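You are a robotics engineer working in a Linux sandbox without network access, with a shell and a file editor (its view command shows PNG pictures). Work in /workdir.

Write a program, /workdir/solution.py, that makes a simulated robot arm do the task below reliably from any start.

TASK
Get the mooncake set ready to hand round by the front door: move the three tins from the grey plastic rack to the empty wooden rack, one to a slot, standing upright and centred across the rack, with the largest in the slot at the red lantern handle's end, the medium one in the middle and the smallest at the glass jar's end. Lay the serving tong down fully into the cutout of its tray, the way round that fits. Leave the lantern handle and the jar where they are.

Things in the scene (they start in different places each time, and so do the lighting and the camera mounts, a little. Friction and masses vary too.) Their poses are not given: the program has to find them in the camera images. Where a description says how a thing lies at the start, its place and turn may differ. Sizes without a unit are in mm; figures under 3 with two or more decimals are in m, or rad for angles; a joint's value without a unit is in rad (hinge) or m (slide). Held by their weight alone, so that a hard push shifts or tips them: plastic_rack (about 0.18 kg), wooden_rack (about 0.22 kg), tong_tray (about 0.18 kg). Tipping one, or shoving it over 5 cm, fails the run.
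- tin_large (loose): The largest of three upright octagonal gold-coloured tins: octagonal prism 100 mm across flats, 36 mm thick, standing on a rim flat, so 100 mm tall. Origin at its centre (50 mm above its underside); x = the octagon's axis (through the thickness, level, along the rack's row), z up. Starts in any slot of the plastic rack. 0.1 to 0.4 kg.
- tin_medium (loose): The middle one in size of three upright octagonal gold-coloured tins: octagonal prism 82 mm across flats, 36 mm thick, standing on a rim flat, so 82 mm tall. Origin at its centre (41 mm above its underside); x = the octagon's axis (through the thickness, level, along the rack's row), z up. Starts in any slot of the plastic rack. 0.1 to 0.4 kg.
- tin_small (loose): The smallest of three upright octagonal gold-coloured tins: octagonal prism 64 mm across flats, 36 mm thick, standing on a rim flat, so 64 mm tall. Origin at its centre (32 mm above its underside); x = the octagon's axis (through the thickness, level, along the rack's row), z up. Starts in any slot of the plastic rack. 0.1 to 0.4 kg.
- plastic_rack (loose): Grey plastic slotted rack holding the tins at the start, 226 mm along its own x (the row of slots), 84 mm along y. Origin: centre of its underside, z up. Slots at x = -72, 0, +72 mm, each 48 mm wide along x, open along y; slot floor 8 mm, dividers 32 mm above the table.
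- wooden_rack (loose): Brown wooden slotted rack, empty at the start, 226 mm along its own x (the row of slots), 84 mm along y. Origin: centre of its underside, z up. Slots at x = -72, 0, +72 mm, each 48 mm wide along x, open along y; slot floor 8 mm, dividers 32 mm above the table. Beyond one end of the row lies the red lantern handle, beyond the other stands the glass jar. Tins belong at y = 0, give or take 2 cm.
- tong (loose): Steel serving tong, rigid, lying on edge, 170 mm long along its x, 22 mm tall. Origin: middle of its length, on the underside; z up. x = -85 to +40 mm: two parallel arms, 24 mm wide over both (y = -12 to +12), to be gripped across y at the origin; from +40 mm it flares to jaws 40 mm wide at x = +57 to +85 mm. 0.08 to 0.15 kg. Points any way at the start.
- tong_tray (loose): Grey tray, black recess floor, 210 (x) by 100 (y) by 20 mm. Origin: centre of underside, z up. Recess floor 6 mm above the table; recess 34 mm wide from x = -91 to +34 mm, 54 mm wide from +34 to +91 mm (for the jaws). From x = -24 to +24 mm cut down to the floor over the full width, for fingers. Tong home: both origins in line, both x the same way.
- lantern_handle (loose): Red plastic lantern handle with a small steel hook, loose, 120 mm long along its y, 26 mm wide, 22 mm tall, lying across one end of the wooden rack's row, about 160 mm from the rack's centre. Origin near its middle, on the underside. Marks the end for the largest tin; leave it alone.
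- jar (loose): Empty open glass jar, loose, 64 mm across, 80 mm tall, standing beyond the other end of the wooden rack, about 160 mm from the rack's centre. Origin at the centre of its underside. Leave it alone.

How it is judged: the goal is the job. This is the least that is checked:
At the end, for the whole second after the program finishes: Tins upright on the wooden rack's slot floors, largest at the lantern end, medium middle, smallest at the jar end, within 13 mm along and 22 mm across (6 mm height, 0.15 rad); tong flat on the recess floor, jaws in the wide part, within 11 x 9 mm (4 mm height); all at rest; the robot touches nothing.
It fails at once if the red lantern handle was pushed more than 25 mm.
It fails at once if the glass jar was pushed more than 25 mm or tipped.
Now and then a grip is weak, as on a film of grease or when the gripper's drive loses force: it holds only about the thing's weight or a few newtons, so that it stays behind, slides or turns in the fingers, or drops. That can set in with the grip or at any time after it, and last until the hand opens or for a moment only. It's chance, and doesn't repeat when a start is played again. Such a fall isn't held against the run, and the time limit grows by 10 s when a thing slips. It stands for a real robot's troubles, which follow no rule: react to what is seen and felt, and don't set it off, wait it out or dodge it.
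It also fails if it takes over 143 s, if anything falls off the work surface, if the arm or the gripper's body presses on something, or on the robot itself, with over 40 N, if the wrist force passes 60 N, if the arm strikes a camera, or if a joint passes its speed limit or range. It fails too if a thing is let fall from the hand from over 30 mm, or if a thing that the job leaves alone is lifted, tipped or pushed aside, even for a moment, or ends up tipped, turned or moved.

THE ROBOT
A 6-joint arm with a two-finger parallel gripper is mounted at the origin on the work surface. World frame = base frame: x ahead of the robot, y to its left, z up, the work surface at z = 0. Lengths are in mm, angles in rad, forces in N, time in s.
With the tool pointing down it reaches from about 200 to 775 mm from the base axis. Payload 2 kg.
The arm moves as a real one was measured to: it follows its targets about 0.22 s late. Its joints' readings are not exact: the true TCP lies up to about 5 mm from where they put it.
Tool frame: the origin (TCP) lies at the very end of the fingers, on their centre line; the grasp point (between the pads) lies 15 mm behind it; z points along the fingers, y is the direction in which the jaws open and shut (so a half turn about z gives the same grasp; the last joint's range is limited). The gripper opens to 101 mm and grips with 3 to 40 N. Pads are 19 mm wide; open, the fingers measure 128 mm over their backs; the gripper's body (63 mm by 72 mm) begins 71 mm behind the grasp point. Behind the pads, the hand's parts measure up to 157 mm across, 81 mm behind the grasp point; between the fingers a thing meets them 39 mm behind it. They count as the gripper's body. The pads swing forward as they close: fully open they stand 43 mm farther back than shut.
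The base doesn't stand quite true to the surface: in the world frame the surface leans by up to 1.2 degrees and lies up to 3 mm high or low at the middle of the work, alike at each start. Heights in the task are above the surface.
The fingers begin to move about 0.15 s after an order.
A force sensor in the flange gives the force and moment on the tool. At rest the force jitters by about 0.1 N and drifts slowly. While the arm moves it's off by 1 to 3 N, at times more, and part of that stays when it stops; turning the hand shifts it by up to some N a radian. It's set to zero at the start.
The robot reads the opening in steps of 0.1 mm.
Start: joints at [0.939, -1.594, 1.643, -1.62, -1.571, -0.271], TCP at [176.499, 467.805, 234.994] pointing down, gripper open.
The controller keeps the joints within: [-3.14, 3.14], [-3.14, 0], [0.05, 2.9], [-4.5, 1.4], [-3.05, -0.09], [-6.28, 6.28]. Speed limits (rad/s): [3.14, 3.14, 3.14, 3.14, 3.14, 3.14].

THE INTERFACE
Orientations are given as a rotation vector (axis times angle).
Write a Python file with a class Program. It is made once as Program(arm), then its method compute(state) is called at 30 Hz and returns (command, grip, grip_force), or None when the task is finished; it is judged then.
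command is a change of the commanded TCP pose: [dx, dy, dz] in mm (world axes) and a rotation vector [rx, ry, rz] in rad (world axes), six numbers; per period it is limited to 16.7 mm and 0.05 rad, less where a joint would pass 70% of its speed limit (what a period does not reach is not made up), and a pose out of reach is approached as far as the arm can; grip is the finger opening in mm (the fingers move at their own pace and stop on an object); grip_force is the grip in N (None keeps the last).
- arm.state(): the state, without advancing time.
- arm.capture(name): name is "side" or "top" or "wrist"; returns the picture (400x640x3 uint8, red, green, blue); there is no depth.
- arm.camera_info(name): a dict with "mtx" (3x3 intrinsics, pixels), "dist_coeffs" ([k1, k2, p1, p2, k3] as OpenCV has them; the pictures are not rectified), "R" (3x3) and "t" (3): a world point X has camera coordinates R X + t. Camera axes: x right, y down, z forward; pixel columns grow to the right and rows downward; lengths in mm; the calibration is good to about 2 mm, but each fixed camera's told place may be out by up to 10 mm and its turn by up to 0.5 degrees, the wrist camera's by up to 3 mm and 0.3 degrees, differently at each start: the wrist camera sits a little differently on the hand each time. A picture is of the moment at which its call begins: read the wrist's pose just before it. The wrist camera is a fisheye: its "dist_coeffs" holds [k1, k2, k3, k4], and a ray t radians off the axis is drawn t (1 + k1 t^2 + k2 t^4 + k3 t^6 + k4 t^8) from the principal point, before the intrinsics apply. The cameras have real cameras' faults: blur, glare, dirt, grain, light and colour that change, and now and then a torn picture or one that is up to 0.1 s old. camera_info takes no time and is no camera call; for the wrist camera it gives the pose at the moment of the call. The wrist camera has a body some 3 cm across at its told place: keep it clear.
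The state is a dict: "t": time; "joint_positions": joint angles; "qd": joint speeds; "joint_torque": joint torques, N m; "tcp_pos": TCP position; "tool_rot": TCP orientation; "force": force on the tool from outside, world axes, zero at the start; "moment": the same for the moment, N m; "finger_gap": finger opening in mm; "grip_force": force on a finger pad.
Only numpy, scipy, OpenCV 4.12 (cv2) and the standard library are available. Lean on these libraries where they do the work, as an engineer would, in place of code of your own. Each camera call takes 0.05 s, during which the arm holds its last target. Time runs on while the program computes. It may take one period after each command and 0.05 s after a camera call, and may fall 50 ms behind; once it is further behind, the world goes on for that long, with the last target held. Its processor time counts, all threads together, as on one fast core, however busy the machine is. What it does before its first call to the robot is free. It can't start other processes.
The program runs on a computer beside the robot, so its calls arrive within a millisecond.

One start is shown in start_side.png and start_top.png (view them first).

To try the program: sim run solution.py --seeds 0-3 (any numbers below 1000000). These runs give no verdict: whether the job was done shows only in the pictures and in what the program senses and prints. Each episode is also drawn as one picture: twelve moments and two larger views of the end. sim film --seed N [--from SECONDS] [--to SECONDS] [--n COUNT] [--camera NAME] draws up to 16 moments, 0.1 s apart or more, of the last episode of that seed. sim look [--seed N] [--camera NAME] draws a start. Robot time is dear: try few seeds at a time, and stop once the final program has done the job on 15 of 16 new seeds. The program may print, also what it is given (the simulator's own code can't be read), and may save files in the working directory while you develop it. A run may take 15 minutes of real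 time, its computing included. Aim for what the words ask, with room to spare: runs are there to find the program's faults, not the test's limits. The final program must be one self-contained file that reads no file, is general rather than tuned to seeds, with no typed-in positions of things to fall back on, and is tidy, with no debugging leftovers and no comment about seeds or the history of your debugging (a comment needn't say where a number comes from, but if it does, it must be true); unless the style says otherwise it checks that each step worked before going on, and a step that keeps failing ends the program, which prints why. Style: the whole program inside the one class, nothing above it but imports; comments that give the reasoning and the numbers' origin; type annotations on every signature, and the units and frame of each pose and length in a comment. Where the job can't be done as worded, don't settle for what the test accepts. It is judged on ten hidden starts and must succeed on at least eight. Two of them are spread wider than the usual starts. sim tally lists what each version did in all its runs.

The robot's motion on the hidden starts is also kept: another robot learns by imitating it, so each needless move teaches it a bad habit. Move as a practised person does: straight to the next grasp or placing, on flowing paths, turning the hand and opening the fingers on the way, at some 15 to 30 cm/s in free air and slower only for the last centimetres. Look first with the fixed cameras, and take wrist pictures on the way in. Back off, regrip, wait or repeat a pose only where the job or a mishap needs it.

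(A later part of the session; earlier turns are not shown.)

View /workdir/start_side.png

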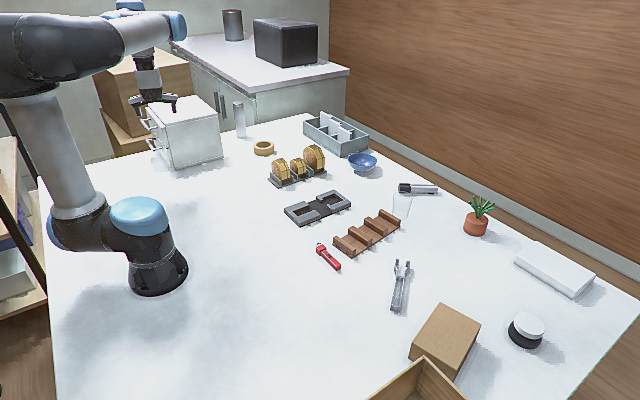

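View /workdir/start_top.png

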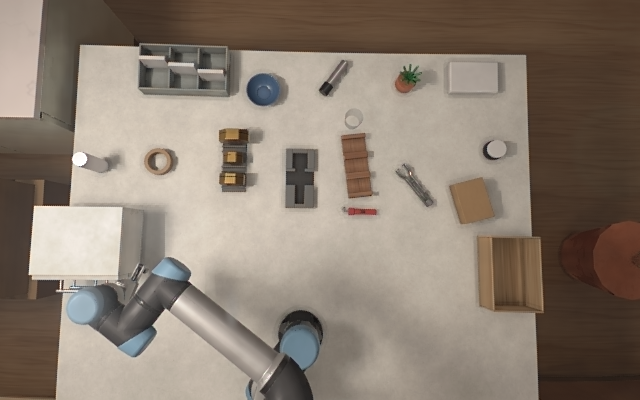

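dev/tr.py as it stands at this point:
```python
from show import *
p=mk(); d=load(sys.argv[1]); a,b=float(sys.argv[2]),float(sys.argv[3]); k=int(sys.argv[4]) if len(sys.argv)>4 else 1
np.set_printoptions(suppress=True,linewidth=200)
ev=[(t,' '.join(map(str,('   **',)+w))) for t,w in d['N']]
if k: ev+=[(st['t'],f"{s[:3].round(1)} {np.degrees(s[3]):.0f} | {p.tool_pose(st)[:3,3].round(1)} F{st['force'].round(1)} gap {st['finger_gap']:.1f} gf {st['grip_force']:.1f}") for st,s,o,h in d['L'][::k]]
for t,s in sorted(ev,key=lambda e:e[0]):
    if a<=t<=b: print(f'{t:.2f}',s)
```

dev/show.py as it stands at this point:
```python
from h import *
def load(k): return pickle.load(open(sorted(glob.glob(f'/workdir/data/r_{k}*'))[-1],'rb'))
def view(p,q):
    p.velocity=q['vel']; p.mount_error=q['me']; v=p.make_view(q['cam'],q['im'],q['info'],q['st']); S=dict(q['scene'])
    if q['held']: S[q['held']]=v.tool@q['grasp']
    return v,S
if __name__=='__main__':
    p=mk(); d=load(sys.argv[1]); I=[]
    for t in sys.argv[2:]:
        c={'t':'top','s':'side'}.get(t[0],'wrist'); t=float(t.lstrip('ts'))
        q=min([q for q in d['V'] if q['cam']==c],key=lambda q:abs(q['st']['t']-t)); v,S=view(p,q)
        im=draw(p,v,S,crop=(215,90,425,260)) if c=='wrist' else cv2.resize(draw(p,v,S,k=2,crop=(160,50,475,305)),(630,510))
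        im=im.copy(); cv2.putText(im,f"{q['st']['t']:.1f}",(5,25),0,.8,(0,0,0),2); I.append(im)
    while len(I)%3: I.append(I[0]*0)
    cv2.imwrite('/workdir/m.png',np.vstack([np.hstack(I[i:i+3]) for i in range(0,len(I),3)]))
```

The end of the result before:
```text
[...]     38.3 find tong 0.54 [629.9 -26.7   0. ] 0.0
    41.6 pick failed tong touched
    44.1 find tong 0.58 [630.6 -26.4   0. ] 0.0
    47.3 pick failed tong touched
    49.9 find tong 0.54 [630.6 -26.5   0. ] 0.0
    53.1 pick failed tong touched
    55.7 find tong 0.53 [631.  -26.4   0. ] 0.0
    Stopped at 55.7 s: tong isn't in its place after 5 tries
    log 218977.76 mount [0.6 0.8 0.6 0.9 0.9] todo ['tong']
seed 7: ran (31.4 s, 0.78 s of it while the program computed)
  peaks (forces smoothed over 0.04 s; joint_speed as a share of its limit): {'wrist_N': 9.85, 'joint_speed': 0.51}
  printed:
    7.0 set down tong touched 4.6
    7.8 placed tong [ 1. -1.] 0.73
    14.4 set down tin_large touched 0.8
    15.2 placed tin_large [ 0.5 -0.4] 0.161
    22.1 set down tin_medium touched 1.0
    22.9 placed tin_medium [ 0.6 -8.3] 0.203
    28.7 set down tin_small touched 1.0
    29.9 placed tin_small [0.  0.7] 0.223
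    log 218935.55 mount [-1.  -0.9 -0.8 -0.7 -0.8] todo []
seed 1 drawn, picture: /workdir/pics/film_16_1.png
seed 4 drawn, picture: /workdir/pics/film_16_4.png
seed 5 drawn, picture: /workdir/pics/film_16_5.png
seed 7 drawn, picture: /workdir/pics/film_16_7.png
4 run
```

```bash
cd /workdir; python3 dev/tr.py 218977 12.3 19.2 0;  python3 dev/tr.py 218977 12.4 15.4 3 | grep -v '\*\*'; python3 dev/tr.py 218977 28.5 30.4 1; echo; python3 dev/tr.py 218935.55 6.2 7.2;  python3 dev/tr.py 218935.55 16.3 22 0; python3 dev/show.py 218977 11.9 15.1 19.8 29.5 32.5 35; cp m.png a.png;  python3 dev/show.py 218935.55 6.2 18 22.9; python3 -c "
import cv2,numpy as np; cv2.imwrite('m.png',np.vstack([cv2.imread(f+'.png') for f in 'am']))"
```

View /workdir/m.png

```text
12.45    ** arrived tin_medium 5 0.17 [1.68 9.62 0.   0.01 0.  ]
12.78    ** gripped tin_medium 36.18000000000001 18.465717783401487
14.85    ** load tin_medium 12.7 0.148
14.85    ** rec wooden_rack [ 485.5 -256.    -0. ] -11.4 9.8 True
15.07    ** load tin_medium 14.4 0.167
15.07    ** replan
15.45    ** load tin_medium -4.5 0.156
15.45    ** rec wooden_rack [ 492.8 -247.1   -0. ] -11.4 2.1 True
15.67    ** load tin_medium -5.1 0.15
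15.67    ** rec wooden_rack [ 491.1 -247.9   -0. ] -11.7 1.4 True
15.88    ** load tin_medium -4.6 0.158
15.88    ** rec wooden_rack [ 489.5 -247.6   -0. ] -11.5 1.4 True
16.10    ** load tin_medium -4.8 0.151
16.10    ** rec wooden_rack [ 489.6 -247.6   -0. ] -11.6 1.3 True
16.32    ** load tin_medium -5.6 0.148
16.32    ** rec wooden_rack [ 490.3 -247.9   -0. ] -11.7 1.2 True
17.07    ** load tin_medium -4.8 0.136
17.72    ** arrived wooden_rack 5 0.0 [ 0.92 -2.35 -0.   -0.    0.  ]
18.98    ** set down tin_medium touched -9.9
12.45 [575.6 180.2  57.9] 77 | [575.6 180.3  64.1] F[ 0.3 -0.8 -0.4] gap 54.0 gf 0.0
12.55 [575.6 180.2  57.9] 77 | [575.6 180.3  60.8] F[-0.5 -0.9 -0.1] gap 54.0 gf 0.0
12.65 [575.6 180.2  57.9] 77 | [575.6 180.3  59.1] F[ 0.1 -1.   0.4] gap 49.0 gf 0.0
12.75 [575.6 180.2  57.9] 77 | [575.7 180.2  58.4] F[-2.2 -0.2 11. ] gap 36.5 gf 8.5
12.85 [575.6 180.2  63.2] 77 | [575.9 180.3  58.6] F[-1.7 -0.5  7.6] gap 36.2 gf 18.5
12.95 [575.6 180.2  75.4] 77 | [575.5 180.2  59.1] F[-0.3 -0.6 -2.6] gap 36.2 gf 18.5
13.05 [575.6 180.2  88.4] 77 | [575.3 180.2  63.6] F[-0.3 -0.1 -3.1] gap 36.2 gf 18.5
13.15 [575.3 178.9 100.9] 77 | [575.4 180.2  72.7] F[-0.6 -0.1 -3. ] gap 36.2 gf 18.5
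13.25 [573.6 170.4 110.2] 77 | [575.5 180.   84. ] F[-0.1  0.2 -2.7] gap 36.2 gf 18.5
13.35 [570.  152.6 117.9] 77 | [575.2 177.6  95.2] F[-0.3  0.7 -2.1] gap 36.2 gf 18.5
13.45 [564.8 126.7 123.2] 77 | [573.6 169.9 105.2] F[ 0.7  1.1 -1.8] gap 36.2 gf 18.5
13.55 [559.3  99.4 125.9] 77 | [570.7 154.7 113.4] F[-0.3  0.4 -0.6] gap 36.2 gf 18.5
13.65 [553.8  72.  127.1] 77 | [566.7 133.2 119.6] F[-0.4  0.2 -1.8] gap 36.2 gf 18.5
13.75 [548.2  44.5 127.8] 78 | [561.9 108.3 123.5] F[ 1.1 -0.7 -1.2] gap 36.2 gf 18.5
13.85 [542.7  17.1 128.4] 78 | [556.7  81.9 125.7] F[-0.3 -0.5 -1.3] gap 36.2 gf 18.5
13.95 [537.1 -10.3 129.1] 78 | [551.3  54.9 127. ] F[ 0.3 -0.1 -1.8] gap 36.2 gf 18.5
14.05 [531.6 -37.8 129.7] 78 | [545.8  27.6 127.9] F[ 0.2 -0.8 -2.7] gap 36.2 gf 18.5
14.15 [526.1 -65.2 130.4] 78 | [540.3   0.3 128.7] F[-0.9 -0.  -1.5] gap 36.2 gf 18.5
14.25 [520.5 -92.6 131. ] 78 | [534.8 -27.1 129.3] F[ 1.  -0.2 -2.4] gap 36.2 gf 18.5
14.35 [ 515.  -120.1  131.7] 78 | [529.3 -54.4 130. ] F[ 0.4 -0.6 -2.8] gap 36.2 gf 18.5
14.45 [ 509.4 -147.5  132.2] 79 | [523.8 -81.8 130.6] F[ 0.4 -0.1 -1.6] gap 36.2 gf 18.5
14.55 [ 503.9 -175.   131.8] 79 | [ 518.2 -109.2  131.2] F[-0.3 -0.9 -1.3] gap 36.2 gf 18.5
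14.65 [ 498.8 -200.1  129.7] 79 | [ 512.7 -136.5  131.6] F[ 0.6  0.  -1.5] gap 36.2 gf 18.5
14.75 [ 494.6 -221.   125.6] 79 | [ 507.3 -163.5  131.2] F[ 0.2 -0.1 -1.6] gap 36.2 gf 18.5
14.85 [ 491.3 -237.2  118.3] 79 | [ 502.1 -188.5  129.5] F[-0.1 -1.4 -1.1] gap 36.2 gf 18.5
15.00 [ 489.6 -244.7  108. ] 79 | [ 495.8 -217.6  124.2] F[ 0.7 -0.4 -1.7] gap 36.2 gf 18.5
15.15 [ 489.5 -245.1  107. ] 79 | [ 491.9 -235.2  114.8] F[ 0.2 -0.6 -2. ] gap 36.2 gf 18.5
15.25 [ 489.5 -245.1  117.5] 79 | [ 490.4 -240.7  109.4] F[-0.8 -0.6 -2.3] gap 36.2 gf 18.5
15.35 [ 489.5 -245.2  126. ] 79 | [ 489.6 -243.1  109.9] F[ 0.1 -0.7 -3.7] gap 36.2 gf 18.5
28.52 [621.3 -29.3  67. ] 32 | [596.2 -53.8  84.7] F[ 2.6  0.6 -0.1] gap 48.1 gf 0.0
28.55 [623.7 -27.8  63.3] 32 | [600.  -49.7  82.4] F[ 2.2  0.1 -0. ] gap 48.1 gf 0.0
28.58 [625.1 -27.   59.3] 31 | [603.5 -46.   80.2] F[ 2.  -0.1  0.6] gap 48.1 gf 0.0
28.62 [626.1 -26.5  54.9] 31 | [607.  -42.7  77.9] F[ 1.3 -0.7  0.1] gap 48.1 gf 0.0
28.65    ** tong 0.54 0.44
28.65    ** rec tong [628.3 -25.3  -0. ] -148.9 6.6 True
28.65 [626.8 -26.1  50.6] 31 | [610.3 -39.6  75.4] F[ 1.7 -0.5  0.1] gap 48.1 gf 0.0
28.73 [627.2 -25.9  46.3] 31 | [617.3 -33.7  68. ] F[ 2.  -0.4 -0.4] gap 48.1 gf 0.0
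28.77 [627.5 -25.7  42.1] 31 | [619.3 -32.   65.1] F[ 0.9 -0.7 -0.4] gap 48.1 gf 0.0
28.80 [627.8 -25.6  38.4] 31 | [621.1 -30.6  62.3] F[ 1.4 -0.2  0.2] gap 48.1 gf 0.0
28.83 [627.9 -25.5  35.2] 31 | [622.5 -29.5  59.4] F[ 2.3 -0.6  0.1] gap 48.1 gf 0.0
28.87    ** tong 0.51 0.36
28.87    ** rec tong [625.7 -26.9  -0. ] -148.9 3.5 True
28.87 [627.5 -25.8  32.5] 31 | [623.7 -28.6  56.3] F[ 2.4 -0.4  0.7] gap 48.1 gf 0.0
28.95 [627.2 -26.   30.3] 31 | [625.7 -27.1  48. ] F[ 2.4 -1.2 -0.8] gap 48.1 gf 0.0
28.98 [627.  -26.1  28.6] 31 | [626.2 -26.7  45.1] F[ 2.4 -0.7 -0.8] gap 48.1 gf 0.0
29.02 [626.8 -26.2  27.8] 31 | [626.6 -26.4  42.6] F[ 2.7 -0.1 -0. ] gap 48.1 gf 0.0
29.05 [626.7 -26.3  27.3] 31 | [626.9 -26.3  40.1] F[ 2.5 -0.5 -0.3] gap 48.1 gf 0.0
29.08    ** tong 0.45 0.31
29.08    ** rec tong [655.8 -34.9  -0. ] -147.1 2.3 True
29.08 [629.6 -27.1  27.1] 31 | [627.  -26.2  37.8] F[ 2.3 -0.6 -1.1] gap 48.1 gf 0.0
29.17 [632.5 -28.   27. ] 31 | [626.9 -26.1  33. ] F[ 2.  -1.   0.3] gap 48.1 gf 0.0
29.20 [635.3 -28.8  27. ] 32 | [627.  -26.2  31.7] F[ 2.5 -0.9  0.3] gap 48.1 gf 0.0
29.23 [638.2 -29.7  26.9] 32 | [627.2 -26.3  30.6] F[2.2 0.3 0.4] gap 48.1 gf 0.0
29.27 [641.  -30.5  26.9] 32 | [627.8 -26.5  29.7] F[2.  0.1 0.2] gap 48.1 gf 0.0
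29.30    ** tong 0.45 0.38
29.30    ** rec tong [657.2 -35.2  -0. ] -147.1 2.8 True
29.30 [643.9 -31.4  26.9] 32 | [628.9 -26.9  29.1] F[ 1.7 -0.2  0.2] gap 48.1 gf 0.0
29.38 [646.8 -32.2  26.9] 32 | [633.1 -28.1  28. ] F[ 2.1 -0.9 -0.2] gap 48.1 gf 0.0
29.42 [649.6 -33.   26.9] 32 | [634.8 -28.6  27.8] F[ 2.1 -1.1 -0.3] gap 48.1 gf 0.0
29.45 [651.7 -33.6  26.9] 33 | [636.5 -29.1  27.5] F[ 2.  -0.3 -0.1] gap 48.1 gf 0.0
29.48 [653.1 -34.   26.9] 33 | [638.3 -29.7  27.4] F[ 1.8 -0.3  0.6] gap 48.1 gf 0.0
29.52    ** tong 0.42 0.26
29.52    ** rec tong [655.8 -34.2  -0. ] -147.1 3.4 True
29.52 [654.  -34.3  26.9] 33 | [640.4 -30.3  27.3] F[ 2.3 -0.4 -0.5] gap 48.1 gf 0.0
29.60 [654.7 -34.4  26.9] 33 | [645.5 -31.8  27.1] F[ 2.6 -0.5  0.4] gap 48.1 gf 0.0
29.63 [655.1 -34.6  26. ] 33 | [647.2 -32.3  27.1] F[ 2.2 -0.7 -0. ] gap 48.1 gf 0.0
29.67 [655.5 -34.6  24.3] 33 | [648.7 -32.7  27.1] F[ 1.9 -0.3  0.1] gap 48.1 gf 0.0
29.70 [655.7 -34.7  21.6] 33 | [649.9 -33.1  27. ] F[ 2.  -0.3  0.3] gap 48.1 gf 0.0
29.73 [655.9 -34.7  18.2] 33 | [651.1 -33.4  26.9] F[ 1.3 -0.9  0.6] gap 48.1 gf 0.0
29.77 [656.  -34.8  15.5] 33 | [652.1 -33.7  26.6] F[ 1.5 -0.5 -0.3] gap 48.1 gf 0.0
29.80 [656.  -34.8  13.2] 33 | [653.  -34.   25.9] F[ 1.6 -0.3  0.5] gap 48.1 gf 0.0
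29.83 [656.1 -34.8  11.2] 33 | [653.7 -34.1  24.8] F[ 1.7 -0.9  1. ] gap 48.1 gf 0.0
29.87 [656.1 -34.8   9.6] 33 | [654.2 -34.3  23.4] F[ 2.1 -0.5  0.2] gap 48.1 gf 0.0
29.90 [656.2 -34.8   8.3] 33 | [654.7 -34.4  21.6] F[ 2.2 -0.7  0.8] gap 48.1 gf 0.0
29.93 [656.2 -34.8   7.2] 33 | [655.  -34.5  19.7] F[ 2.4 -0.9  0.6] gap 48.1 gf 0.0
29.97 [656.2 -34.8   6.2] 33 | [655.3 -34.5  17.8] F[ 3.1 -0.6 -0. ] gap 48.1 gf 0.0
30.00 [656.2 -34.8   5.4] 33 | [655.5 -34.6  15.9] F[ 3.  -0.3  1.1] gap 48.1 gf 0.0
30.03 [656.2 -34.8   4.8] 33 | [655.6 -34.7  14.1] F[ 1.8 -0.9  5. ] gap 48.1 gf 3.0
30.07    ** pick failed tong touched
30.07 [656.2 -34.8  18.8] 33 | [656.1 -34.8  13.2] F[-4.2 -0.6 35.2] gap 48.3 gf 17.2
30.10 [656.2 -34.8  19.1] 33 | [657. -35.  13.] F[-6.6 -0.4 44.8] gap 48.3 gf 22.1
30.13 [656.2 -34.8  19.8] 33 | [657.5 -35.1  12.9] F[-7.1 -0.8 48.5] gap 48.5 gf 24.4
30.17 [656.2 -34.8  21.1] 33 | [657.6 -35.1  13.4] F[-3.1 -1.1 30.1] gap 48.5 gf 15.2
30.20 [656.2 -34.8  22.8] 33 | [657.4 -35.1  13.9] F[ 2.8 -0.3 11.5] gap 48.2 gf 5.7
30.23 [656.2 -34.8  25. ] 33 | [657.  -35.   14.4] F[ 2.1 -0.2  0.1] gap 48.1 gf 0.0
30.27 [656.2 -34.8  27.6] 33 | [656.4 -34.9  15. ] F[ 2.  -0.  -0.1] gap 48.1 gf 0.0
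30.30 [656.2 -34.8  30.7] 33 | [656.2 -34.9  16.1] F[ 2.5 -0.1 -0.2] gap 48.1 gf 0.0
30.33 [656.2 -34.8  34.2] 33 | [656.2 -34.8  17.6] F[ 2.8 -0.   0. ] gap 48.1 gf 0.0
30.37 [656.2 -34.8  38. ] 33 | [656.2 -34.8  19.4] F[ 2.4  0.4 -0.2] gap 48.1 gf 0.0
30.40 [656.2 -34.8  42.2] 33 | [656.2 -34.8  21.3] F[ 2.   0.  -0.4] gap 48.1 gf 0.0

6.23 [655.4 261.   43.4] 174 | [654.2 258.7  63.1] F[-4.9  0.9 -0.8] gap 23.2 gf 18.3
6.27 [655.6 261.2  40.9] 174 | [654.3 259.   60.1] F[-4.7  0.9 -0.4] gap 23.2 gf 18.3
6.30 [655.8 261.4  38.9] 174 | [654.5 259.3  57.3] F[-5.4  0.5 -0.5] gap 23.2 gf 18.3
6.33 [655.9 261.5  37.6] 174 | [654.7 259.6  54.6] F[-4.6  0.7 -0.6] gap 23.2 gf 18.3
6.37    ** rec tray [656.3 262.7   0. ] -5.5 2.3 True
6.37 [656.  261.8  35.4] 174 | [654.9 260.   52. ] F[-4.7  1.  -0.8] gap 23.2 gf 18.3
6.45 [656.1 262.   32.4] 174 | [655.2 260.6  45.8] F[-4.   0.7 -0.9] gap 23.2 gf 18.3
6.48 [656.1 262.1  28.8] 174 | [655.3 260.8  43.9] F[-4.9  0.9 -0.4] gap 23.2 gf 18.3
6.52 [656.2 262.2  25.8] 174 | [655.5 261.   42.1] F[-4.7  0.5 -0.6] gap 23.2 gf 18.3
6.55 [656.2 262.2  23.3] 174 | [655.6 261.2  40.3] F[-4.4  0.9 -0.4] gap 23.2 gf 18.3
6.58 [656.2 262.3  21.3] 174 | [655.7 261.4  38.3] F[-4.6  0.8 -0.4] gap 23.2 gf 18.3
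6.62 [656.2 262.3  19.6] 174 | [655.8 261.6  36.1] F[-4.   0.5  0.6] gap 23.2 gf 18.3
6.65 [656.2 262.3  18.1] 174 | [655.9 261.7  33.7] F[-3.6  1.1 -0.1] gap 23.2 gf 18.3
6.68 [656.2 262.3  16.9] 174 | [656.  261.8  31.3] F[-4.3  1.2 -0.9] gap 23.2 gf 18.3
6.72 [656.2 262.3  15.9] 174 | [656.  261.9  28.9] F[-4.9  0.4 -1.5] gap 23.2 gf 18.3
6.75 [656.2 262.3  15.1] 174 | [656.  262.   26.7] F[-5.  -0.  -1.1] gap 23.2 gf 18.3
6.78 [656.2 262.3  14.4] 174 | [656.  262.1  24.7] F[-4.5  0.4 -1.1] gap 23.2 gf 18.3
6.82 [656.2 262.3  13.8] 174 | [656.  262.1  22.8] F[-4.   0.5 -0.7] gap 23.2 gf 18.3
6.85 [656.2 262.3  13.3] 174 | [656.1 262.2  21.2] F[-4.3  0.4 -1. ] gap 23.2 gf 18.3
6.88 [656.2 262.3  13.3] 174 | [656.1 262.2  19.7] F[-4.2  0.4 -1.3] gap 23.2 gf 18.3
6.92    ** arrived tray 5 0.0 [ 1.74 -1.12 -0.   -0.02  0.  ]
6.92 [656.2 262.3  12.9] 174 | [656.1 262.2  18.4] F[-4.6  0.4 -1. ] gap 23.2 gf 18.3
6.95 [656.2 262.3  12.5] 174 | [656.1 262.2  17.2] F[-5.1  0.3 -0.9] gap 23.2 gf 18.3
6.98 [656.2 262.3  12.1] 174 | [656.1 262.3  16.3] F[-4.7  0.4 -0.5] gap 23.2 gf 18.3
7.02 [656.2 262.3  11.7] 174 | [656.1 262.3  15.5] F[-4.4  0.7  0.6] gap 23.2 gf 18.5
7.05    ** set down tong touched 4.6
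7.05 [656.2 262.3  15.3] 174 | [656.2 262.3  14.9] F[-4.4  0.5  2.2] gap 23.2 gf 18.7
7.08 [656.2 262.3  15.3] 174 | [656.3 262.3  14.5] F[-4.   0.1  2.7] gap 23.2 gf 18.7
7.12 [656.2 262.3  15.3] 174 | [656.4 262.3  14.1] F[-3.5  0.1  2.6] gap 23.2 gf 18.7
7.15 [656.2 262.3  15.3] 174 | [656.3 262.3  13.9] F[-3.9  0.3  2.5] gap 23.2 gf 18.7
7.18 [656.2 262.3  15.3] 174 | [656.3 262.3  14. ] F[-4.   0.3  2.5] gap 23.2 gf 18.7
16.47    ** rec plastic_rack [ 488.1 -135.2    0. ] 151.6 9.7 True
16.47    ** rec tin_medium [ 433.4 -107.4   49. ] 151.2 9.8 True
16.68    ** rec plastic_rack [ 487.3 -133.7    0. ] 150.1 5.5 True
16.68    ** rec tin_medium [424.7 -99.9  49. ] 150.5 5.1 True
16.90    ** rec plastic_rack [ 489.5 -134.     0. ] 151.2 3.8 True
16.90    ** rec tin_medium [425.6 -99.9  49. ] 150.9 3.0 True
17.12    ** rec plastic_rack [ 487.5 -134.6    0. ] 151.7 3.2 True
17.12    ** rec tin_medium [424.5 -99.4  49. ] 151.8 2.3 True
17.77    ** arrived tin_medium 5 0.03 [ -4.29 -10.86  -0.     0.01   0.  ]
18.10    ** gripped tin_medium 35.64 19.408678121399134
20.83    ** load tin_medium -11.0 0.081
20.83    ** rec wooden_rack [ 464.8 -414.5   -0. ] 6.3 11.4 True
21.05    ** load tin_medium 7.9 0.171
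21.05    ** rec wooden_rack [ 462.9 -410.    -0. ] 7.1 6.6 True
21.27    ** load tin_medium 9.7 0.152
21.27    ** rec wooden_rack [ 463.2 -412.9   -0. ] 6.6 3.3 True
21.78    ** arrived wooden_rack 3 0.0 [-0.57 -0.2  -0.    0.    0.  ]
```

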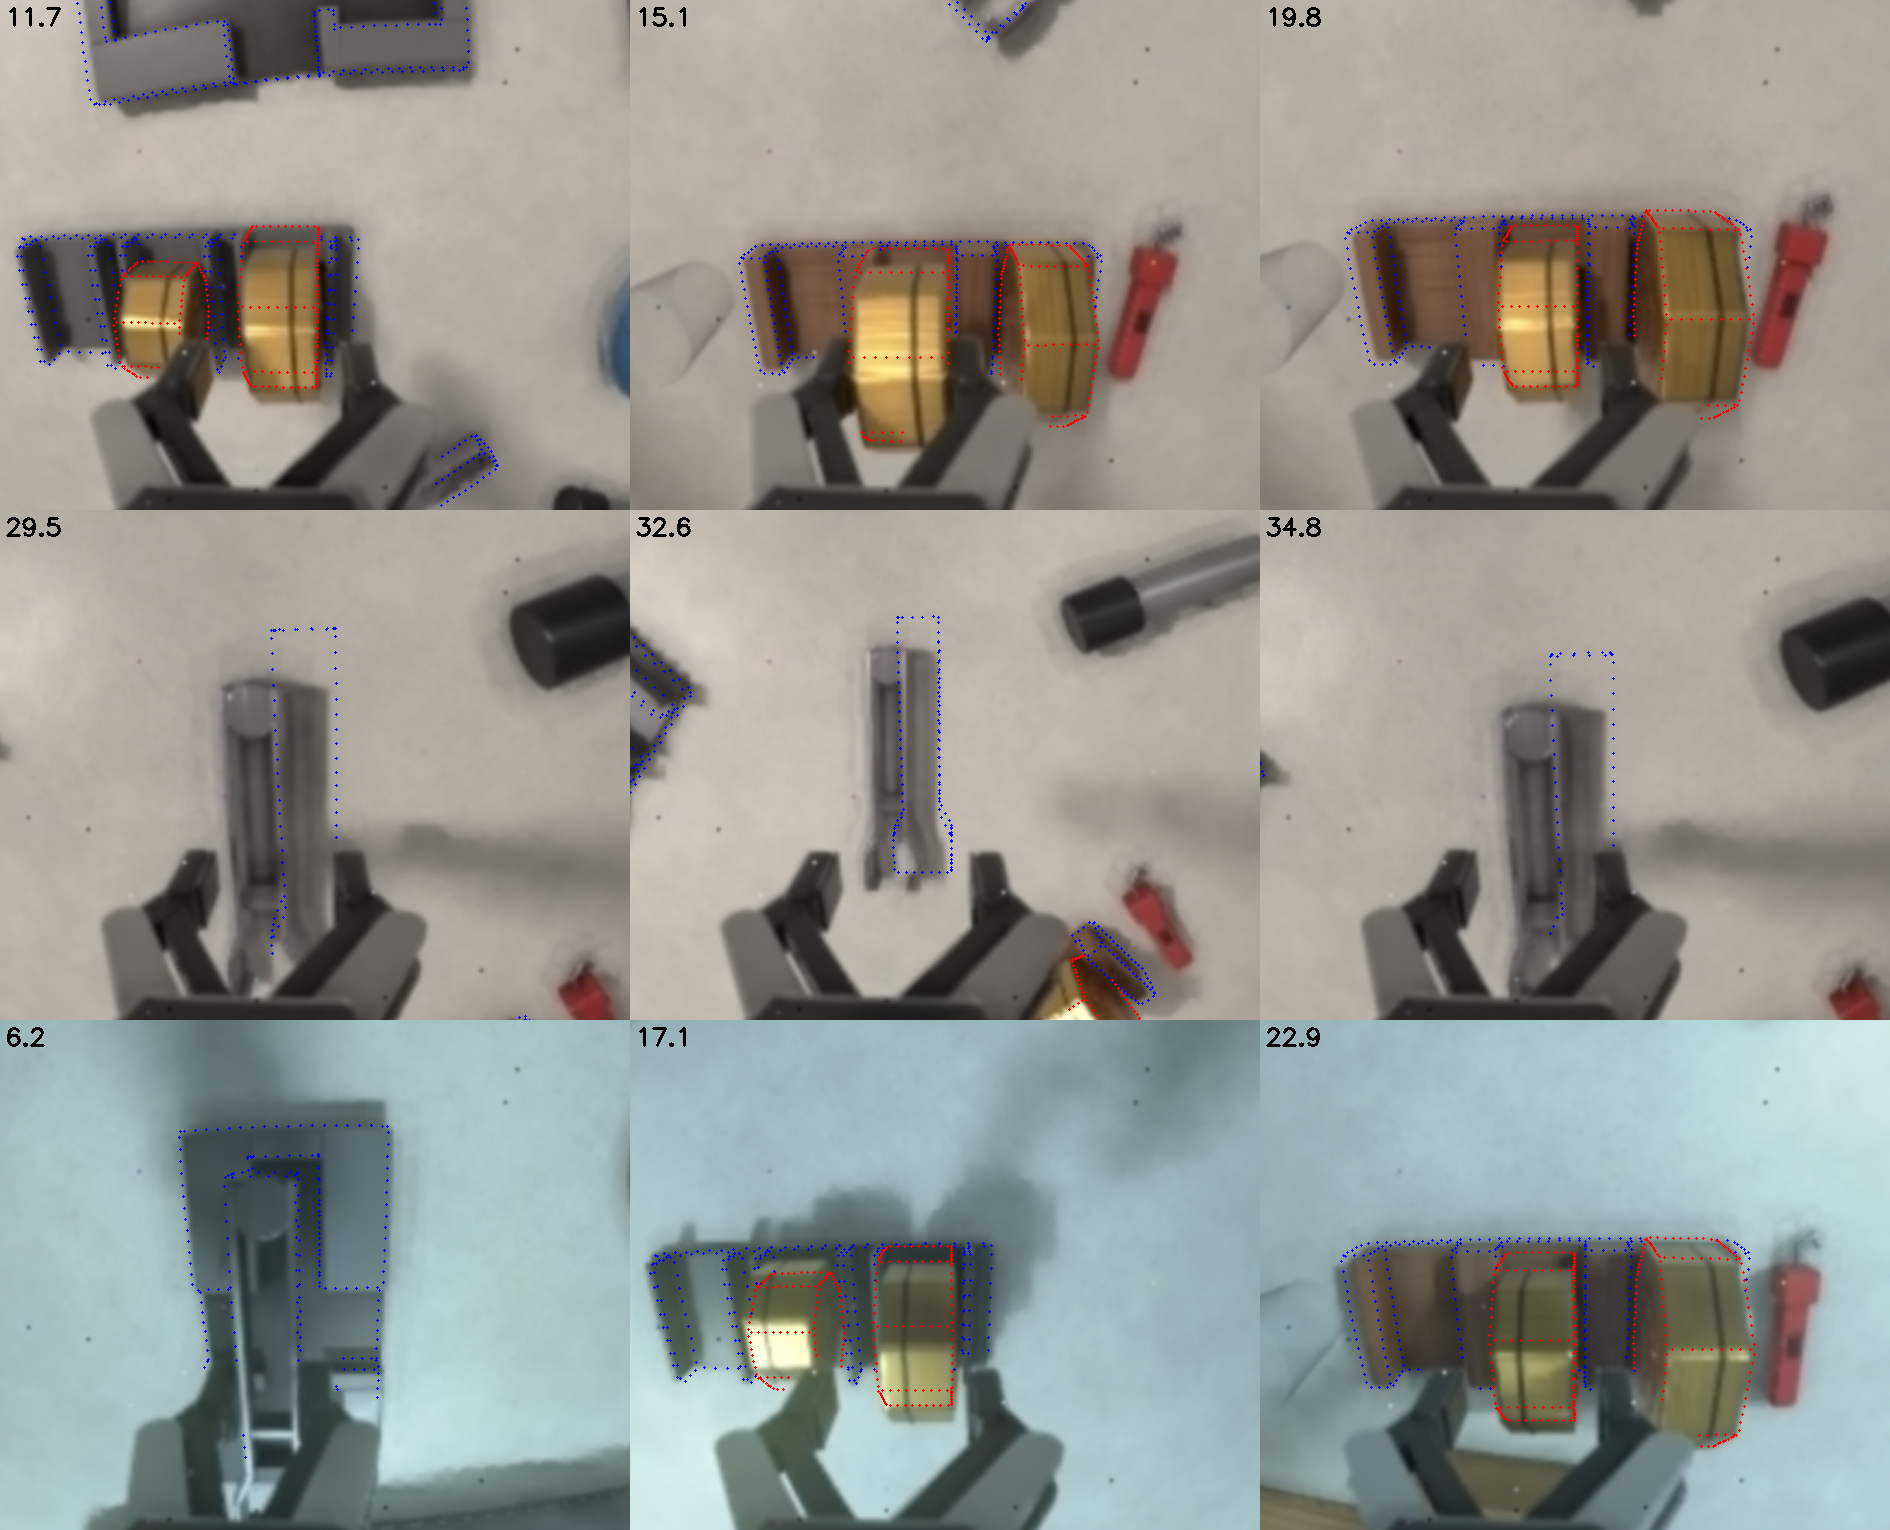

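```bash
cd /workdir; cat > dev/ds.py <<'E'
from show import *
p=mk(); D=[]
lab={'218226':(616.7,-288.7,54.2),'218233':None,'218276':(626,-20,-148),'218977':(629,-26,-148.5),'218311':(513,120.4,-49)}
def rect(v,T,hx,hy):
    x,y=np.meshgrid(np.arange(-hx,hx+1),np.arange(-hy,hy+1)); P=p.apply(T,np.c_[x.ravel(),y.ravel(),np.full(x.size,22)])
    im=cv2.remap(v.image,p.project(v,P)[0].reshape(*x.shape,2).astype('f4'),None,cv2.INTER_CUBIC)
    return im.clip(0),cv2.erode(p.visible(v,P,{}).reshape(x.shape).astype('f4'),np.ones((7,7)))
for f in sorted(glob.glob('data/r_*')):
    d=pickle.load(open(f,'rb')); k=f[7:13]; W=[q for q in d['V'] if q['cam']=='wrist']
    if k in lab:
        if not lab[k]: continue
        T0=p.frame((*lab[k][:2],0),np.radians(lab[k][2]))
    else:
        H=[q for q in W if q['held']=='tong']
        if not H: continue
        T0=[q for q in W if 'tong' in q['scene'] and q['st']['t']<H[0]['st']['t']][-1]['scene']['tong']
    tg=min([t for t,w in d['N'] if w[:2]==('gripped','tong')]+[1e9]); n=0
    for q in W:
        v,S=view(p,q)
        if q['st']['t']<tg and not q['held'] and np.hypot(*(v.tool-T0)[:2,3])<70 and n<7 and v.tool[2,3]>27:
            s,T=p.match_tong(v,T0,10,np.linspace(-.09,.09,13))[0]; n+=1
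            D.append((k,v.tool[2,3],s,*rect(v,T,144,72)))
pickle.dump(D,open('data/tong.ds','wb')); print(len(D))
I=[];seen={}
for k,z,s,im,m in D:
    seen[k]=seen.get(k,0)+1
    if seen[k]==2:
        im=im[27:-27,34:-34]; L=np.log(cv2.GaussianBlur(im,(0,0),1)+10); c=[L[...,2]-L[...,1],L[...,0]-L[...,1]]
        I.append(np.hstack([im[...,::-1]]+[np.dstack([128+1200*(a-np.median(a))]*3) for a in c]))
I+=[I[0]*0]; cv2.imwrite('m.png',cv2.resize(np.vstack([np.hstack(I[i:i+2]) for i in range(0,len(I)-1,2)]).clip(0,255).astype('u1'),None,fx=1.45,fy=1.45))
E
python3 dev/ds.py
```

View /workdir/m.png

```text
52
```

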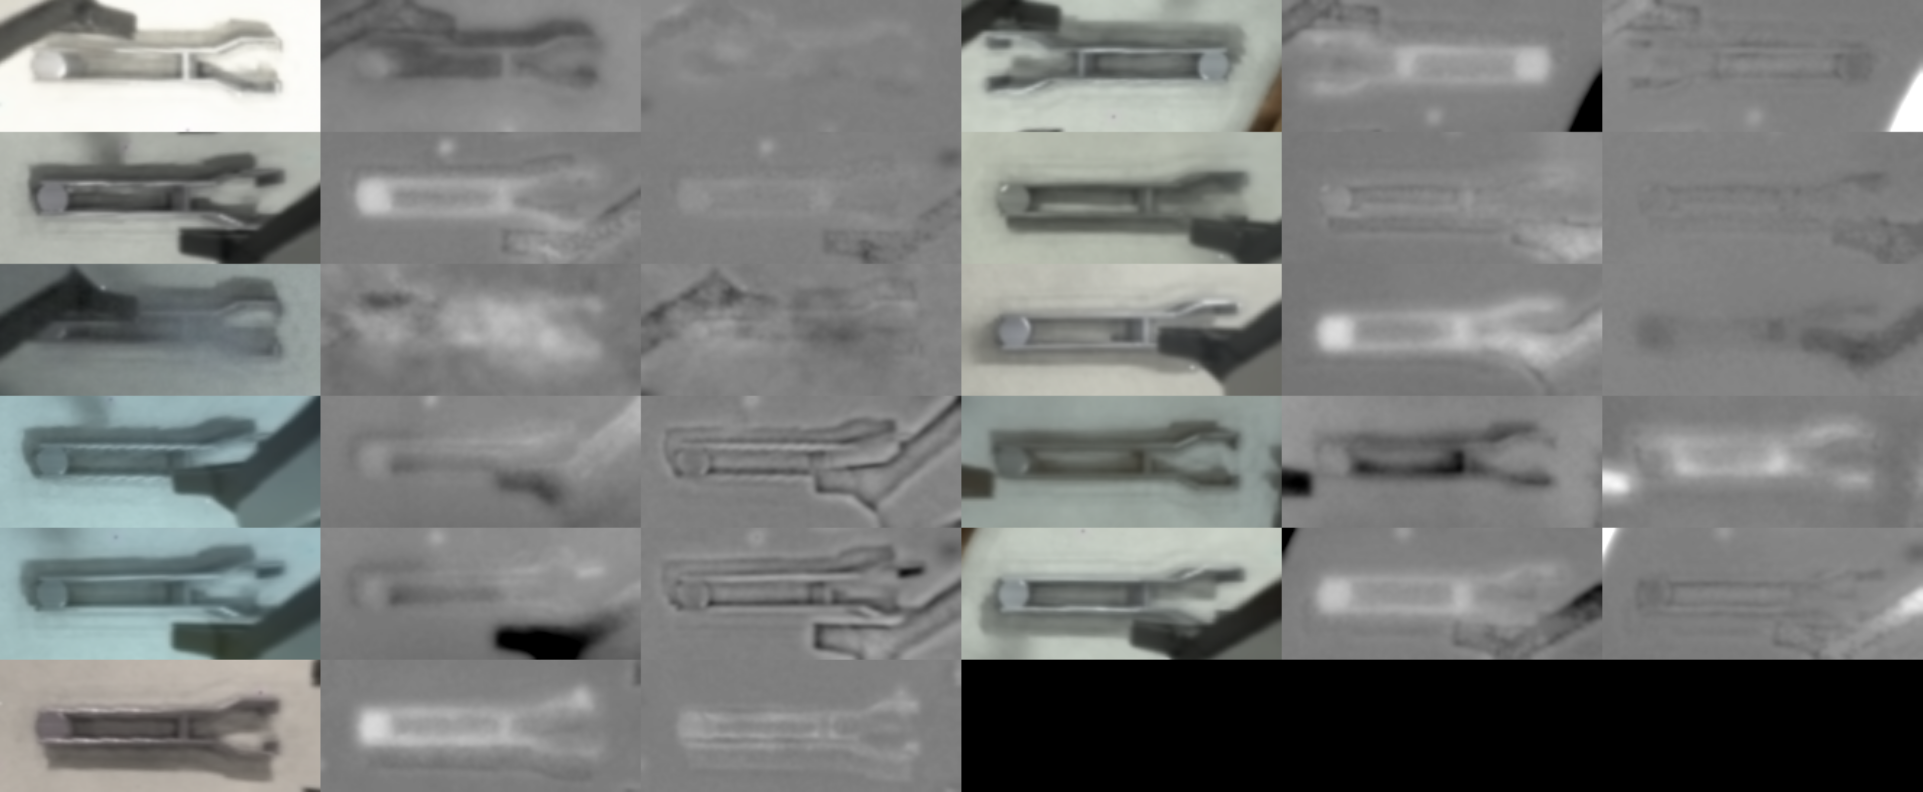

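```bash
cd /workdir; sed -i "s/-288.7,54.2/-288.7,-125.8/" dev/ds.py; python3 dev/ds.py; cat > dev/t8.py <<'E'
import pickle,cv2,numpy as np,itertools
D=pickle.load(open('data/tong.ds','rb'))
def band(g,a,b): return cv2.GaussianBlur(g,(0,0),a)-cv2.GaussianBlur(g,(0,0),b)
def draw(disc=.5,rim=.15,br=.5,inn=-.55,out=-.25):
    image=np.zeros((4*61,4*201),np.float32)
    at=lambda *p:np.rint(4*(np.array(p)+(100.5,30.5))-.5).astype(np.int32)
    cv2.fillPoly(image,[at((-89,-14),(42,-14),(57,-21),(84,-21),(84,21),(57,21),(42,14),(-89,14))],out)
    cv2.fillPoly(image,[at((-87,-11),(28,-11),(28,11),(-87,11))],inn)
    cv2.polylines(image,[at((-82,11*s),(39,11*s),(57,19*s),(82,19*s)) for s in(-1,1)],False,rim,10)
    cv2.circle(image,at((-74,0))[0].tolist(),42,disc,-1); cv2.rectangle(image,*at((16,-10),(20,10)).tolist(),br,-1)
    return cv2.resize(image,(201,61),interpolation=cv2.INTER_AREA)
def maps(ch,T,a,b,eps,sg):
    T=band(T,a,b); T/=abs(T).sum(); R=[]
    for k,z,s,im,m in D:
        L=np.log(im+10); g=L.mean(2) if ch==0 else L[...,2]-L[...,1]
        f=band(g,a,b); f=f/np.sqrt(cv2.GaussianBlur(f*f,(0,0),sg)+eps**2)*m
        R.append([[cv2.matchTemplate(cv2.warpAffine(f,cv2.getRotationMatrix2D((144,72),an,1),f.shape[::-1]),t,cv2.TM_CCORR) for an in(-4,-2,0,2,4)] for t in(T,T[:,::-1])])
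    return np.array(R).max(2)
def ev(R,name,v=False):
    t=R[:,0,39:46,41:48].max((1,2)); o=R[:,0].copy(); o[:,36:49,37:52]=0; o=o.max((1,2)); f=R[:,1].max((1,2))
    print(name,'true',np.percentile(t,[0,10,50]).round(2),'alias',np.percentile(o/t,[50,90,100]).round(2),'flip',np.percentile(f/t,[50,90,100]).round(2),'max false',max(o.max(),f.max()).round(2))
    if v:
        for d,a,b,c in zip(D,t,o,f): print(d[0],round(d[1]),f'{a:.2f} {b:.2f} {c:.2f}')
G={}
for kw in [{},dict(disc=1.),dict(disc=1.5,br=1),dict(disc=1.,rim=0,br=.7)]:
    for a,b in[(1,3),(1,5)]:
        G[str(kw),b]=maps(0,draw(**kw),a,b,.008,6); ev(G[str(kw),b],f'L {kw} {b}')
C={}
for kw in [dict(disc=1,rim=1,br=1,inn=0,out=0),dict(disc=1,rim=.7,br=1,inn=-.3,out=0)]:
    for a,b,eps in[(1.5,6,.003),(1.5,6,.008),(2,9,.005)]:
        C[str(kw),b,eps]=maps(1,draw(**kw),a,b,eps,10); ev(C[str(kw),b,eps],f'C {kw} {b} {eps}')
g=G[str(dict(disc=1.)),3]
for k,c in C.items():
    for w in(.3,.5): ev(g*(1-w)+w*c,f'mix {k} {w}')
E
python3 dev/t8.py
```

```text
52
L {} 3 true [0.21 0.31 0.49] alias [0.66 0.9  1.14] flip [0.7  0.84 1.  ] max false 0.54
L {} 5 true [0.14 0.27 0.44] alias [0.71 1.02 1.82] flip [0.68 1.07 2.05] max false 0.54
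L {'disc': 1.0} 3 true [0.19 0.28 0.48] alias [0.63 0.98 1.21] flip [0.69 0.9  1.17] max false 0.52
L {'disc': 1.0} 5 true [0.12 0.27 0.42] alias [0.7  1.08 2.06] flip [0.67 1.19 2.32] max false 0.52
L {'disc': 1.5, 'br': 1} 3 true [0.19 0.28 0.43] alias [0.59 1.02 1.27] flip [0.64 0.93 1.18] max false 0.47
L {'disc': 1.5, 'br': 1} 5 true [0.1  0.25 0.39] alias [0.67 1.05 2.44] flip [0.64 1.21 2.82] max false 0.48
L {'disc': 1.0, 'rim': 0, 'br': 0.7} 3 true [0.16 0.25 0.4 ] alias [0.58 0.99 1.14] flip [0.59 0.91 1.19] max false 0.41
L {'disc': 1.0, 'rim': 0, 'br': 0.7} 5 true [0.14 0.24 0.37] alias [0.67 1.01 1.54] flip [0.61 1.18 1.75] max false 0.42
C {'disc': 1, 'rim': 1, 'br': 1, 'inn': 0, 'out': 0} 6 0.003 true [0.05 0.24 0.43] alias [0.8  1.1  8.41] flip [0.58 0.99 7.83] max false 0.56
C {'disc': 1, 'rim': 1, 'br': 1, 'inn': 0, 'out': 0} 6 0.008 true [0.04 0.13 0.31] alias [0.78 1.1  8.13] flip [0.56 0.98 7.68] max false 0.41
C {'disc': 1, 'rim': 1, 'br': 1, 'inn': 0, 'out': 0} 9 0.005 true [0.11 0.23 0.37] alias [0.81 1.11 4.09] flip [0.5  1.01 3.55] max false 0.57
C {'disc': 1, 'rim': 0.7, 'br': 1, 'inn': -0.3, 'out': 0} 6 0.003 true [0.02 0.19 0.45] alias [ 0.74  1.2  17.41] flip [ 0.59  1.24 16.55] max false 0.47
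C {'disc': 1, 'rim': 0.7, 'br': 1, 'inn': -0.3, 'out': 0} 6 0.008 true [0.01 0.11 0.3 ] alias [ 0.73  1.19 20.7 ] flip [ 0.58  1.26 20.15] max false 0.35
C {'disc': 1, 'rim': 0.7, 'br': 1, 'inn': -0.3, 'out': 0} 9 0.005 true [0.05 0.17 0.45] alias [0.79 1.26 8.24] flip [0.59 1.55 7.09] max false 0.48
mix ("{'disc': 1, 'rim': 1, 'br': 1, 'inn': 0, 'out': 0}", 6, 0.003) 0.3 true [0.16 0.25 0.43] alias [0.66 0.92 1.03] flip [0.66 0.82 1.  ] max false 0.46
mix ("{'disc': 1, 'rim': 1, 'br': 1, 'inn': 0, 'out': 0}", 6, 0.003) 0.5 true [0.14 0.23 0.43] alias [0.69 0.88 1.85] flip [0.61 0.84 1.45] max false 0.44
mix ("{'disc': 1, 'rim': 1, 'br': 1, 'inn': 0, 'out': 0}", 6, 0.008) 0.3 true [0.15 0.23 0.4 ] alias [0.65 0.87 1.  ] flip [0.65 0.82 1.08] max false 0.43
mix ("{'disc': 1, 'rim': 1, 'br': 1, 'inn': 0, 'out': 0}", 6, 0.008) 0.5 true [0.12 0.19 0.36] alias [0.65 0.86 1.43] flip [0.63 0.82 1.16] max false 0.37
mix ("{'disc': 1, 'rim': 1, 'br': 1, 'inn': 0, 'out': 0}", 9, 0.005) 0.3 true [0.17 0.24 0.44] alias [0.66 0.84 1.1 ] flip [0.62 0.82 1.  ] max false 0.43
mix ("{'disc': 1, 'rim': 1, 'br': 1, 'inn': 0, 'out': 0}", 9, 0.005) 0.5 true [0.16 0.22 0.41] alias [0.69 0.91 1.59] flip [0.56 0.91 1.21] max false 0.46
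mix ("{'disc': 1, 'rim': 0.7, 'br': 1, 'inn': -0.3, 'out': 0}", 6, 0.003) 0.3 true [0.15 0.24 0.44] alias [0.63 0.89 1.05] flip [0.64 0.89 1.05] max false 0.47
mix ("{'disc': 1, 'rim': 0.7, 'br': 1, 'inn': -0.3, 'out': 0}", 6, 0.003) 0.5 true [0.13 0.2  0.42] alias [0.67 0.9  1.87] flip [0.59 0.94 1.57] max false 0.44
mix ("{'disc': 1, 'rim': 0.7, 'br': 1, 'inn': -0.3, 'out': 0}", 6, 0.008) 0.3 true [0.14 0.23 0.39] alias [0.63 0.86 1.06] flip [0.65 0.85 1.11] max false 0.43
mix ("{'disc': 1, 'rim': 0.7, 'br': 1, 'inn': -0.3, 'out': 0}", 6, 0.008) 0.5 true [0.11 0.17 0.35] alias [0.63 0.9  1.44] flip [0.61 0.87 1.21] max false 0.38
mix ("{'disc': 1, 'rim': 0.7, 'br': 1, 'inn': -0.3, 'out': 0}", 9, 0.005) 0.3 true [0.16 0.23 0.45] alias [0.64 0.91 1.05] flip [0.6  0.88 1.  ] max false 0.44
mix ("{'disc': 1, 'rim': 0.7, 'br': 1, 'inn': -0.3, 'out': 0}", 9, 0.005) 0.5 true [0.14 0.19 0.43] alias [0.66 0.88 1.72] flip [0.58 1.03 1.35] max false 0.39
```

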